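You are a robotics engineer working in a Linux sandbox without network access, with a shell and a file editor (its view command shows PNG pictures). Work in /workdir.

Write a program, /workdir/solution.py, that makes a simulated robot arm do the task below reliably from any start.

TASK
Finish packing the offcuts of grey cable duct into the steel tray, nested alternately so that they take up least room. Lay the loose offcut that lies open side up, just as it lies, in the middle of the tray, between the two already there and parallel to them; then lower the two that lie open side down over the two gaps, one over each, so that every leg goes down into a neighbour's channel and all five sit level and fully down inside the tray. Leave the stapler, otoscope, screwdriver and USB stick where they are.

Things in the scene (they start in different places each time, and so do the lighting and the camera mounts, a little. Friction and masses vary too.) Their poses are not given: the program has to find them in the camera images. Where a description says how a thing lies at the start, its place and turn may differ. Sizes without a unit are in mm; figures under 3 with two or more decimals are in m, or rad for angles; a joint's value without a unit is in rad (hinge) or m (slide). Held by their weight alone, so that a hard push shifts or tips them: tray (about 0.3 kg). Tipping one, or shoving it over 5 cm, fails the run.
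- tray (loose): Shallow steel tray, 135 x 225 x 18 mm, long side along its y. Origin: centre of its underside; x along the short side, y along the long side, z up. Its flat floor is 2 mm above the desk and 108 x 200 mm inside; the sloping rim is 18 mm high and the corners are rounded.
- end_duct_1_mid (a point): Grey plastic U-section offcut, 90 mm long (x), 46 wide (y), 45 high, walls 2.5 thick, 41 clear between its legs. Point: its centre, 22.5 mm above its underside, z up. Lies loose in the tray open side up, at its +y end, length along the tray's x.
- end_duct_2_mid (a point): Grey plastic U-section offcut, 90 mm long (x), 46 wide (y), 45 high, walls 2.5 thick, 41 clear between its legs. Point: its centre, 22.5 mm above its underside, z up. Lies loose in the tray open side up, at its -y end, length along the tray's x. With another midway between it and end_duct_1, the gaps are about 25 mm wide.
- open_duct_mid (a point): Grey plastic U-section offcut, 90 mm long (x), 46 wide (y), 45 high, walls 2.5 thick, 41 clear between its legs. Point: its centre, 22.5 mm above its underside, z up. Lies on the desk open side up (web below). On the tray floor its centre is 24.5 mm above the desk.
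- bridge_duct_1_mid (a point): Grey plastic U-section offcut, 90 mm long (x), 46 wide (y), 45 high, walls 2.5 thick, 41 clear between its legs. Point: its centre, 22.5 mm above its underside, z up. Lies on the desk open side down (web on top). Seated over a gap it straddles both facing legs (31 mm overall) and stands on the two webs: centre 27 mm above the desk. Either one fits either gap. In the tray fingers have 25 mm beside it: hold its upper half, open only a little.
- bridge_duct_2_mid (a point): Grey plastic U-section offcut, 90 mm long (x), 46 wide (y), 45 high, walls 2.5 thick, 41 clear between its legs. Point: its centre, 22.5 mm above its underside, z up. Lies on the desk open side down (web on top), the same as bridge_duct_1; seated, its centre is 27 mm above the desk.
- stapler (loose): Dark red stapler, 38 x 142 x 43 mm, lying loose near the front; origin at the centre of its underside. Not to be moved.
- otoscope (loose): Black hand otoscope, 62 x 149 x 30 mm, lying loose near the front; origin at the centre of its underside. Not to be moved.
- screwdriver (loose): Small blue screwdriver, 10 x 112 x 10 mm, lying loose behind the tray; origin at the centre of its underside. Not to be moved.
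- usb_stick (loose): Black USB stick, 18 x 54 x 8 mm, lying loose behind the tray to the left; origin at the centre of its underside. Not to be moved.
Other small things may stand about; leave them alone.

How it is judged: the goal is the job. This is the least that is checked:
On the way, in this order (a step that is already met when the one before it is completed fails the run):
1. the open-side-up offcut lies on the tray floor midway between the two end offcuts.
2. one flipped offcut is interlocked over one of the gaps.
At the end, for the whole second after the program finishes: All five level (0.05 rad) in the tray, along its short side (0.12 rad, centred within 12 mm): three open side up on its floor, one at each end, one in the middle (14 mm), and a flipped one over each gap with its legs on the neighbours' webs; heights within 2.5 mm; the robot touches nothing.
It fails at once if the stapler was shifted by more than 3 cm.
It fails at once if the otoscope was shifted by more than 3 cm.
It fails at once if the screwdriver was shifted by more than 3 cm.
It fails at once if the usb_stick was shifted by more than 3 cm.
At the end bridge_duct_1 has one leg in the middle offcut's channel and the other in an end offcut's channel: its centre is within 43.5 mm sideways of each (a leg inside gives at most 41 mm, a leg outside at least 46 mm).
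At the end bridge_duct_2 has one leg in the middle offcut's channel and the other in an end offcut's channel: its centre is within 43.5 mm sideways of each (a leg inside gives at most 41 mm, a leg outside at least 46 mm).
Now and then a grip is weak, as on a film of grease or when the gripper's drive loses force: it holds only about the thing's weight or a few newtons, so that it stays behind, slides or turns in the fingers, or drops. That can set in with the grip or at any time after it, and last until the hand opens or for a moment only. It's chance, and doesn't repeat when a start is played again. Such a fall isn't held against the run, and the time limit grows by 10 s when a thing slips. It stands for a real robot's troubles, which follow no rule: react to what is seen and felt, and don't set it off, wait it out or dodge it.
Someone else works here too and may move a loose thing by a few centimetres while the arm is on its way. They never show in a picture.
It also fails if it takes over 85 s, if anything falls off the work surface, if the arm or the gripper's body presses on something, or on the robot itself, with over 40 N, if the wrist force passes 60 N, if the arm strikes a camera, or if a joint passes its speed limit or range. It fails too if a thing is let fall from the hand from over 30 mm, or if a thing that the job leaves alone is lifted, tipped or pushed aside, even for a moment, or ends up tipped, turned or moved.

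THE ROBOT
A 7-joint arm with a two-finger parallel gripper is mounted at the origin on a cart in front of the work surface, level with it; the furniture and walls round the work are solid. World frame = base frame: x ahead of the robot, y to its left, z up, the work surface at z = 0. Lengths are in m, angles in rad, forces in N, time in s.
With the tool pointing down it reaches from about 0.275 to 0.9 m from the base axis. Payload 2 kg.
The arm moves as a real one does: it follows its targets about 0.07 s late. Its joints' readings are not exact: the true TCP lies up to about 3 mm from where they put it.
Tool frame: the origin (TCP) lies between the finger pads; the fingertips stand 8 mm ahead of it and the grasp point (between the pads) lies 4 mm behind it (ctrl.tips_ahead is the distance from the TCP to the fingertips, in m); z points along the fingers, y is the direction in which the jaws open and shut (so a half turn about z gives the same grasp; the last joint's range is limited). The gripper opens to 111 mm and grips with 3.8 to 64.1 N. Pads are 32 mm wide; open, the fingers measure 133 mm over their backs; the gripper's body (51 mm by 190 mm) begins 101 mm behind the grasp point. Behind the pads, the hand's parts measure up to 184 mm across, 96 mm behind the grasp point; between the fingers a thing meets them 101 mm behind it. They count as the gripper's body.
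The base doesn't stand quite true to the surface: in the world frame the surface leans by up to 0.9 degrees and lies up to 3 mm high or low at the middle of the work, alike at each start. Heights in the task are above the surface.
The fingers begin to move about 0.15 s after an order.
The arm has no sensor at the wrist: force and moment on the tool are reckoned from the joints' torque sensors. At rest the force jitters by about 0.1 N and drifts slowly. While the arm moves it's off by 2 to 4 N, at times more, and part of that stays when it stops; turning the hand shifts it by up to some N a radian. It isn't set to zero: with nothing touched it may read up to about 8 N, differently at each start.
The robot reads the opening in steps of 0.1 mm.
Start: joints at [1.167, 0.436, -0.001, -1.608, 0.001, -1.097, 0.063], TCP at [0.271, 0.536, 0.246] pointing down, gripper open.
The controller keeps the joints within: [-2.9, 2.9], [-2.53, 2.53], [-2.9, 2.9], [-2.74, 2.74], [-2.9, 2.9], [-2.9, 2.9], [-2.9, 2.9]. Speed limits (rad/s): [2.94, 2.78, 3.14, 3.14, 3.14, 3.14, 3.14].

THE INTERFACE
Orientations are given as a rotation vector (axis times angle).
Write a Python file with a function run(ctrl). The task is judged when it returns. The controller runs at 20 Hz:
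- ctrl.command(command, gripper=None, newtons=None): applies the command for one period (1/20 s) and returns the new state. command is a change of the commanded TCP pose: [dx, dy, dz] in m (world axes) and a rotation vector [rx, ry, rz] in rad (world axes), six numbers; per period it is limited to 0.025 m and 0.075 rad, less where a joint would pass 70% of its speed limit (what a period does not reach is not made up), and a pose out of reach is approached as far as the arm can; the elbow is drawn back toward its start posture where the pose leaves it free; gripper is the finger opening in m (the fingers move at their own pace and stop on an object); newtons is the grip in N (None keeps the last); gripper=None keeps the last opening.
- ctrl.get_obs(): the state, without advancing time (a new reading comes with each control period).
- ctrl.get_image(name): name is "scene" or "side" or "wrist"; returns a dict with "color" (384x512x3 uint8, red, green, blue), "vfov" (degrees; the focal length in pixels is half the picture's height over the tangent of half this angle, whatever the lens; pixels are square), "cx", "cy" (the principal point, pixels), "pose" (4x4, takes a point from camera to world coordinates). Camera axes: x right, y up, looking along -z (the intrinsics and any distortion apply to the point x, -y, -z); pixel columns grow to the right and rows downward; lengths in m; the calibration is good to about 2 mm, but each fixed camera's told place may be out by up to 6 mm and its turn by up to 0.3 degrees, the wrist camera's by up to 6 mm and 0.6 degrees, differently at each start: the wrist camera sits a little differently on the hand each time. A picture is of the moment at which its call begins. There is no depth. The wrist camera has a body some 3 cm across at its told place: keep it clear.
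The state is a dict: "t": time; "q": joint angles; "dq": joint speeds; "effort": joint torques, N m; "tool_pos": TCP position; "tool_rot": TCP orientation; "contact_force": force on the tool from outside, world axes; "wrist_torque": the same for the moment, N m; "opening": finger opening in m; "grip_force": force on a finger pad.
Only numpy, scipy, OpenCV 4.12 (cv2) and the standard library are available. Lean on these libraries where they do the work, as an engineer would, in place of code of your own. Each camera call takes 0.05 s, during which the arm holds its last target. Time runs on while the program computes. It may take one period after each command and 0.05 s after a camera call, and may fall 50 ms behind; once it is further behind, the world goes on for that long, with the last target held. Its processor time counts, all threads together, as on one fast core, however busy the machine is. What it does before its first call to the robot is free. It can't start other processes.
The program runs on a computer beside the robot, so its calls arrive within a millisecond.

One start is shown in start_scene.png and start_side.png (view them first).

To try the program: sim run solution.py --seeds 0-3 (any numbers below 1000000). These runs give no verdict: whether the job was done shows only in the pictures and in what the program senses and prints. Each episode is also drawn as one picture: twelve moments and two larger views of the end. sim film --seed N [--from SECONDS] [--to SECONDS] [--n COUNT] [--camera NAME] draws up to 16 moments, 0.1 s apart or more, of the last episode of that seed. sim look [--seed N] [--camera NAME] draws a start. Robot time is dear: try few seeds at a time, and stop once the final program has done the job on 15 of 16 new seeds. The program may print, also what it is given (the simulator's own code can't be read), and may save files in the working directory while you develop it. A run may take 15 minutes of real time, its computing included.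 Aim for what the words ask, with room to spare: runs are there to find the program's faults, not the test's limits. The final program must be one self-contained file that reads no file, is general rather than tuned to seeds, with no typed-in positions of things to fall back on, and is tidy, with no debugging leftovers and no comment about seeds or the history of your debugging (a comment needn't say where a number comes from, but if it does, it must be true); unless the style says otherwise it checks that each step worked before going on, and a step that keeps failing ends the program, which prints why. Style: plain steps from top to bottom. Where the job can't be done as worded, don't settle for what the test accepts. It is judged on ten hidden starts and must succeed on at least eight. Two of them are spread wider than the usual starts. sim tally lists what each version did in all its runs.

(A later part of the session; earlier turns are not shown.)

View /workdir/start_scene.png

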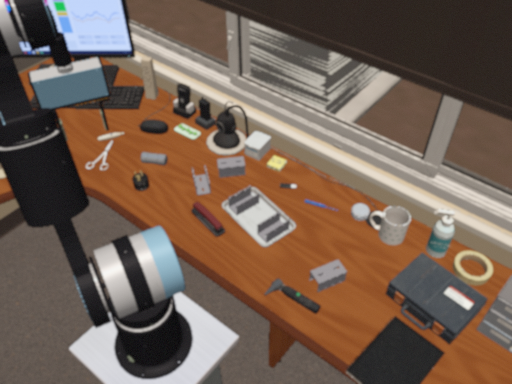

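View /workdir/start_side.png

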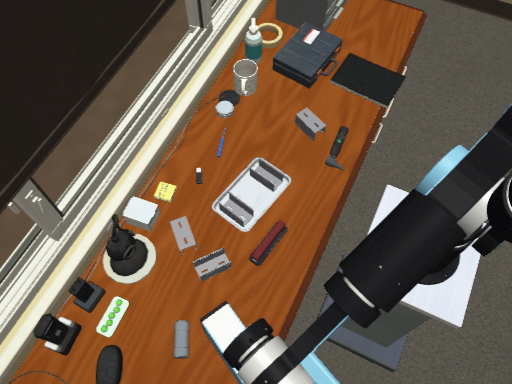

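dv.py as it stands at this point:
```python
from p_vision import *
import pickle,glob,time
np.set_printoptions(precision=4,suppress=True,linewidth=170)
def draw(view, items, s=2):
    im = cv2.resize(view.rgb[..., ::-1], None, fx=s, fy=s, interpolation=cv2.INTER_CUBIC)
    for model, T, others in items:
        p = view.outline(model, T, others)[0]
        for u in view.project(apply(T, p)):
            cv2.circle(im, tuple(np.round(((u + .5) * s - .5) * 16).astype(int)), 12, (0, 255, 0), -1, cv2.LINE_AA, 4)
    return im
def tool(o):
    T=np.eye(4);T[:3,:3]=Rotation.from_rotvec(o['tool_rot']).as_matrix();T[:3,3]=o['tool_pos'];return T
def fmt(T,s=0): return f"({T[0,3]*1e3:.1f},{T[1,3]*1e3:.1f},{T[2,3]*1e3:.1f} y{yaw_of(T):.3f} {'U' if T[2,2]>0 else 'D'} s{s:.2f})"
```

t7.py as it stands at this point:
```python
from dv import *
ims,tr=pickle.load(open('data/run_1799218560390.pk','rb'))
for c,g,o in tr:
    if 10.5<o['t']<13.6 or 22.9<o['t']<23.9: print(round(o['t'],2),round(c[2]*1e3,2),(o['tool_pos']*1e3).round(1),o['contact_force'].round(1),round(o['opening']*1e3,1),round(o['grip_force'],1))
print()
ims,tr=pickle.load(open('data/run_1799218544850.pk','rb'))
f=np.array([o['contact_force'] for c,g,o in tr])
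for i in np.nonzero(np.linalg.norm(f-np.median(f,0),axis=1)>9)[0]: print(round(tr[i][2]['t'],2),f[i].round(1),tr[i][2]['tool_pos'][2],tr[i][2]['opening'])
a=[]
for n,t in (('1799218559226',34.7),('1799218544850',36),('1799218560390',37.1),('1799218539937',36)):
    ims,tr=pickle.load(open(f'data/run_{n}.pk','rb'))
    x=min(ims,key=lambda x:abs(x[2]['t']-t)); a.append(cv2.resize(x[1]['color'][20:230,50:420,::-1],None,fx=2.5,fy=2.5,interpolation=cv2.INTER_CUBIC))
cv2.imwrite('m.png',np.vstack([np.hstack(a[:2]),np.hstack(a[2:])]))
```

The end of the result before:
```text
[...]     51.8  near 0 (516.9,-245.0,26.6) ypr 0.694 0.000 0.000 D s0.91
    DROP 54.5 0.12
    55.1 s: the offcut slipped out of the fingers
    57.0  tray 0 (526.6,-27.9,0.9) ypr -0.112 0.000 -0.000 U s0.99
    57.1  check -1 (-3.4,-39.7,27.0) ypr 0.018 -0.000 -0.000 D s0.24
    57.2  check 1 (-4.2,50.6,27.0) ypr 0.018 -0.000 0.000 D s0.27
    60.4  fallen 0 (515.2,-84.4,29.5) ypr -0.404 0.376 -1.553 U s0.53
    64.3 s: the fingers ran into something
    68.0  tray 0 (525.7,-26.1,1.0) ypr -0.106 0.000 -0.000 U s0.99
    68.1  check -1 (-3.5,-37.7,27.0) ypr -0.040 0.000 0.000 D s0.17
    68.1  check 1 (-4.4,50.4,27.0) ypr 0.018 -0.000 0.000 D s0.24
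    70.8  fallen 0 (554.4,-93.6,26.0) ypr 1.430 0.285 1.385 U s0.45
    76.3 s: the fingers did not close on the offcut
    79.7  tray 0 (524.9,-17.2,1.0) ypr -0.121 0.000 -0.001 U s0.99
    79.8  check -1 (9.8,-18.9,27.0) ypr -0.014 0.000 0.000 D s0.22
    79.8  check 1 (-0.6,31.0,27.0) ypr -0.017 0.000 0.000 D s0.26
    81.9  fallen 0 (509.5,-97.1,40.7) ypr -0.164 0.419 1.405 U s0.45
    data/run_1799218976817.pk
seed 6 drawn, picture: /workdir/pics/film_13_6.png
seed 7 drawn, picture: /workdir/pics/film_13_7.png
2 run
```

```bash
cd /workdir; cat > t9.py <<'E'
from dv import *
import sys
a=[]
for n,ts in (('1799218905750',(31.7,33,42.7,44.5)),('1799218976817',(10.6,11.7,24.4,57,59,68,69.7,79.7))):
    ims,tr=pickle.load(open(f'data/run_{n}.pk','rb'))
    for t in ts:
        x=min(ims,key=lambda x:abs(x[2]['t']-t)); im=x[1]['color'][:320,:,::-1].copy(); cv2.putText(im,f"{x[2]['t']:.1f}",(5,20),0,.7,(255,255,255),2); a.append(im)
cv2.imwrite('m.png',np.vstack([np.hstack(a[i:i+4]) for i in (0,4,8)]))
E
python3 t9.py; sim film --seed 7 --from 8.1 --to 9.2 --n 12 --camera wrist
```

View /workdir/m.png

View /workdir/pics/film_13_6.png

```text
picture: /workdir/pics/part_0_7.png
```

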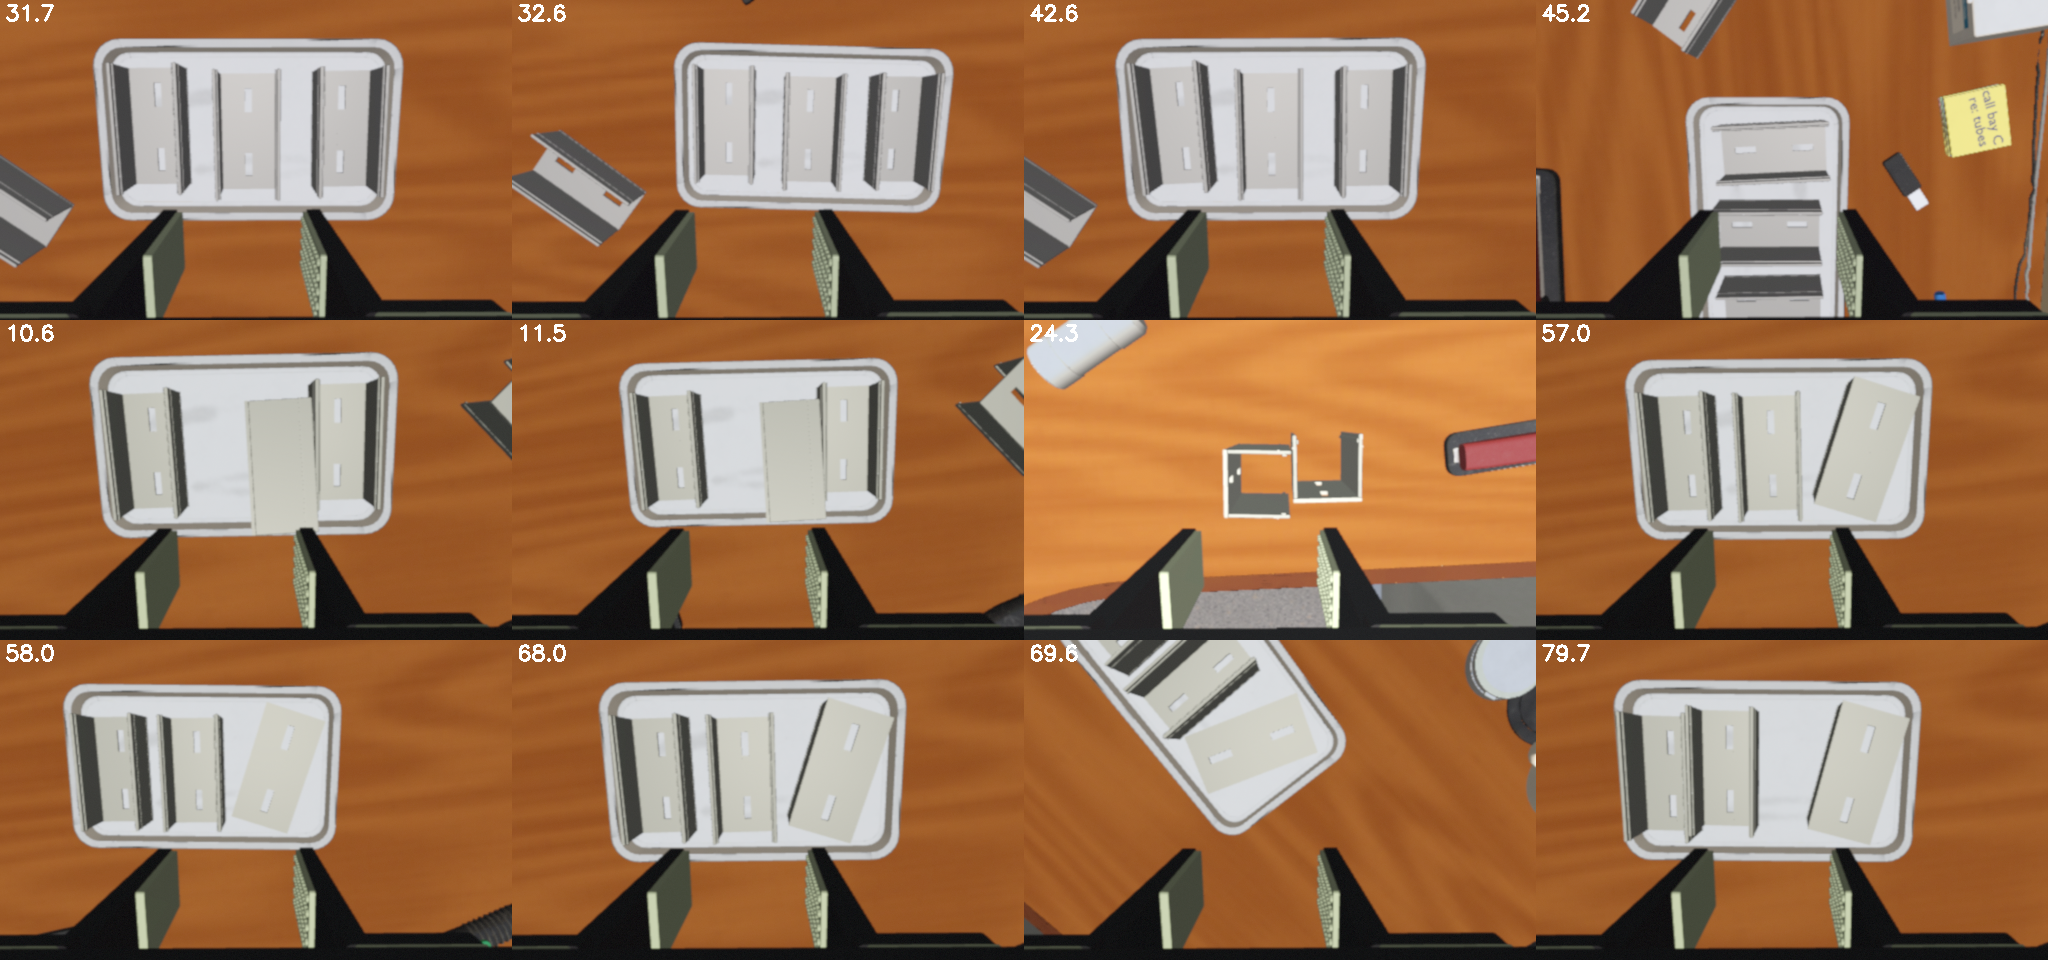

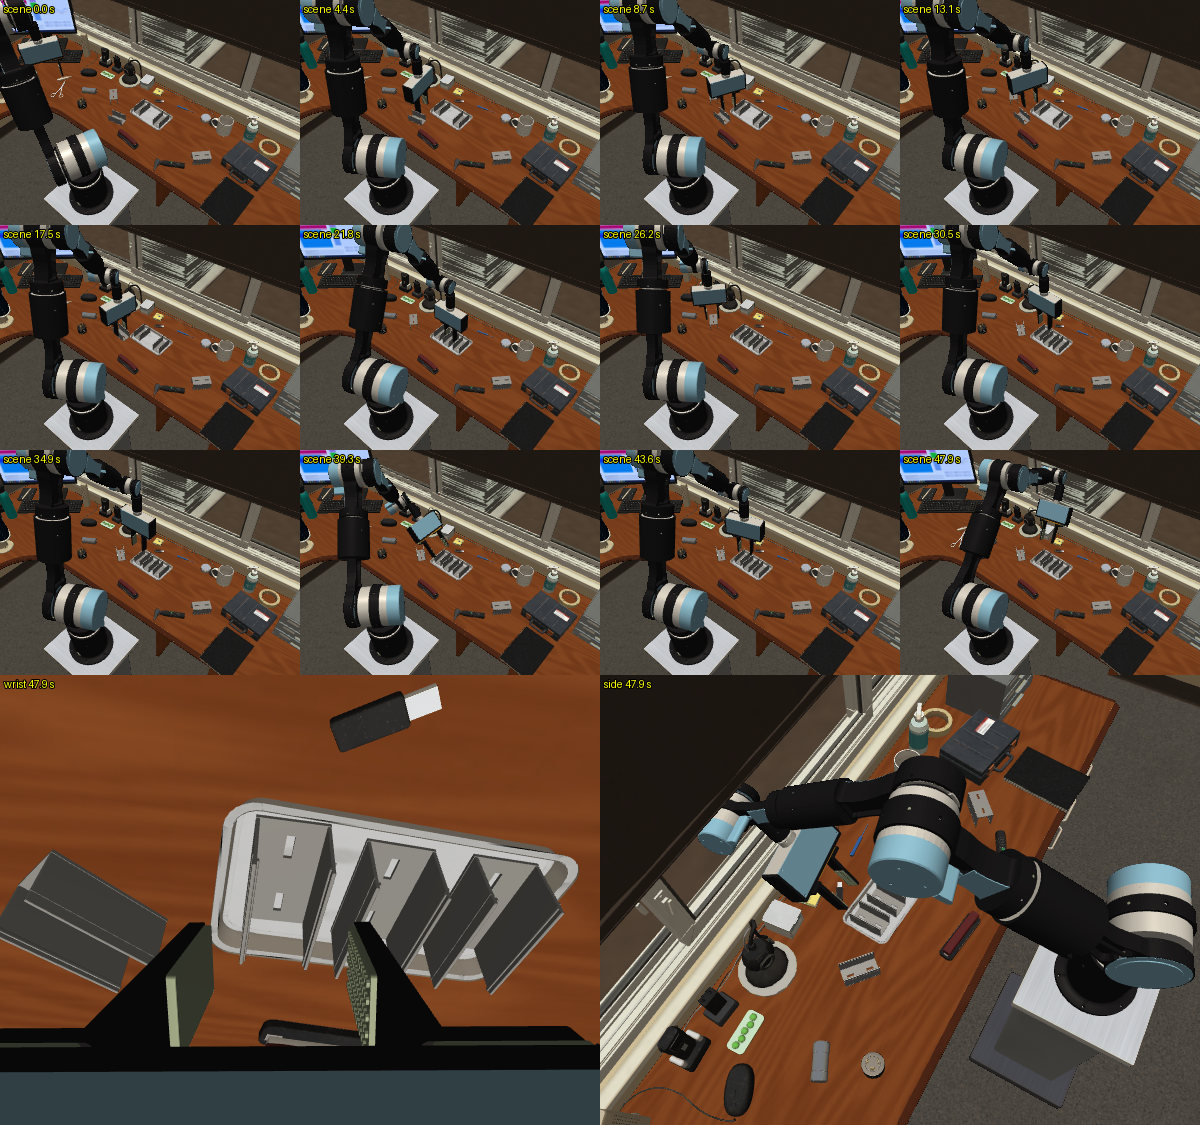

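```bash
cd /workdir; sim film --seed 6 --from 29.2 --to 30.3 --n 12 --camera side; python3 - <<'E'
import pickle,numpy as np
ims,tr=pickle.load(open('data/run_1799218905750.pk','rb'))
for c,g,o in tr:
    if 29.1<o['t']<30.1: print(round(o['t'],2),g,(o['tool_pos']*1e3).round(0),round(o['opening']*1e3,1),o['grip_force'])
E
```

```text
picture: /workdir/pics/part_1_6.png
29.12 0.03 [522. 303. 104.] 46.0 14.995104186236858
29.17 0.03 [524. 289. 105.] 46.0 14.99461529776454
29.22 0.03 [526. 274. 105.] 46.0 14.992387164384127
29.27 0.056 [529. 258. 105.] 46.0 14.992324747145176
29.32 0.056 [531. 241. 106.] 46.0 14.992141518741846
29.37 0.056 [533. 224. 106.] 46.0 14.99194236472249
29.42 0.056 [535. 207. 106.] 51.2 0.0
29.47 0.056 [538. 190. 106.] 54.3 0.0
29.52 0.056 [540. 174. 107.] 55.4 0.0
29.57 0.03 [542. 160. 107.] 55.8 0.0
29.62 0.03 [544. 147. 107.] 55.9 0.0
29.67 0.03 [545. 136. 107.] 56.0 0.0
29.72 0.03 [546. 128. 107.] 49.7 0.0
29.77 0.03 [547. 122. 108.] 38.7 0.0
29.82 0.057999999999999996 [548. 118. 107.] 33.1 0.0
29.87 0.057999999999999996 [548. 116. 107.] 31.1 0.0
29.92 0.057999999999999996 [548. 117. 107.] 30.4 0.0
29.97 0.057999999999999996 [547. 119. 106.] 36.6 0.0
30.02 0.057999999999999996 [547. 120. 106.] 48.1 0.0
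30.07 0.057999999999999996 [547. 121. 106.] 54.5 0.0
```

View /workdir/pics/part_1_6.png

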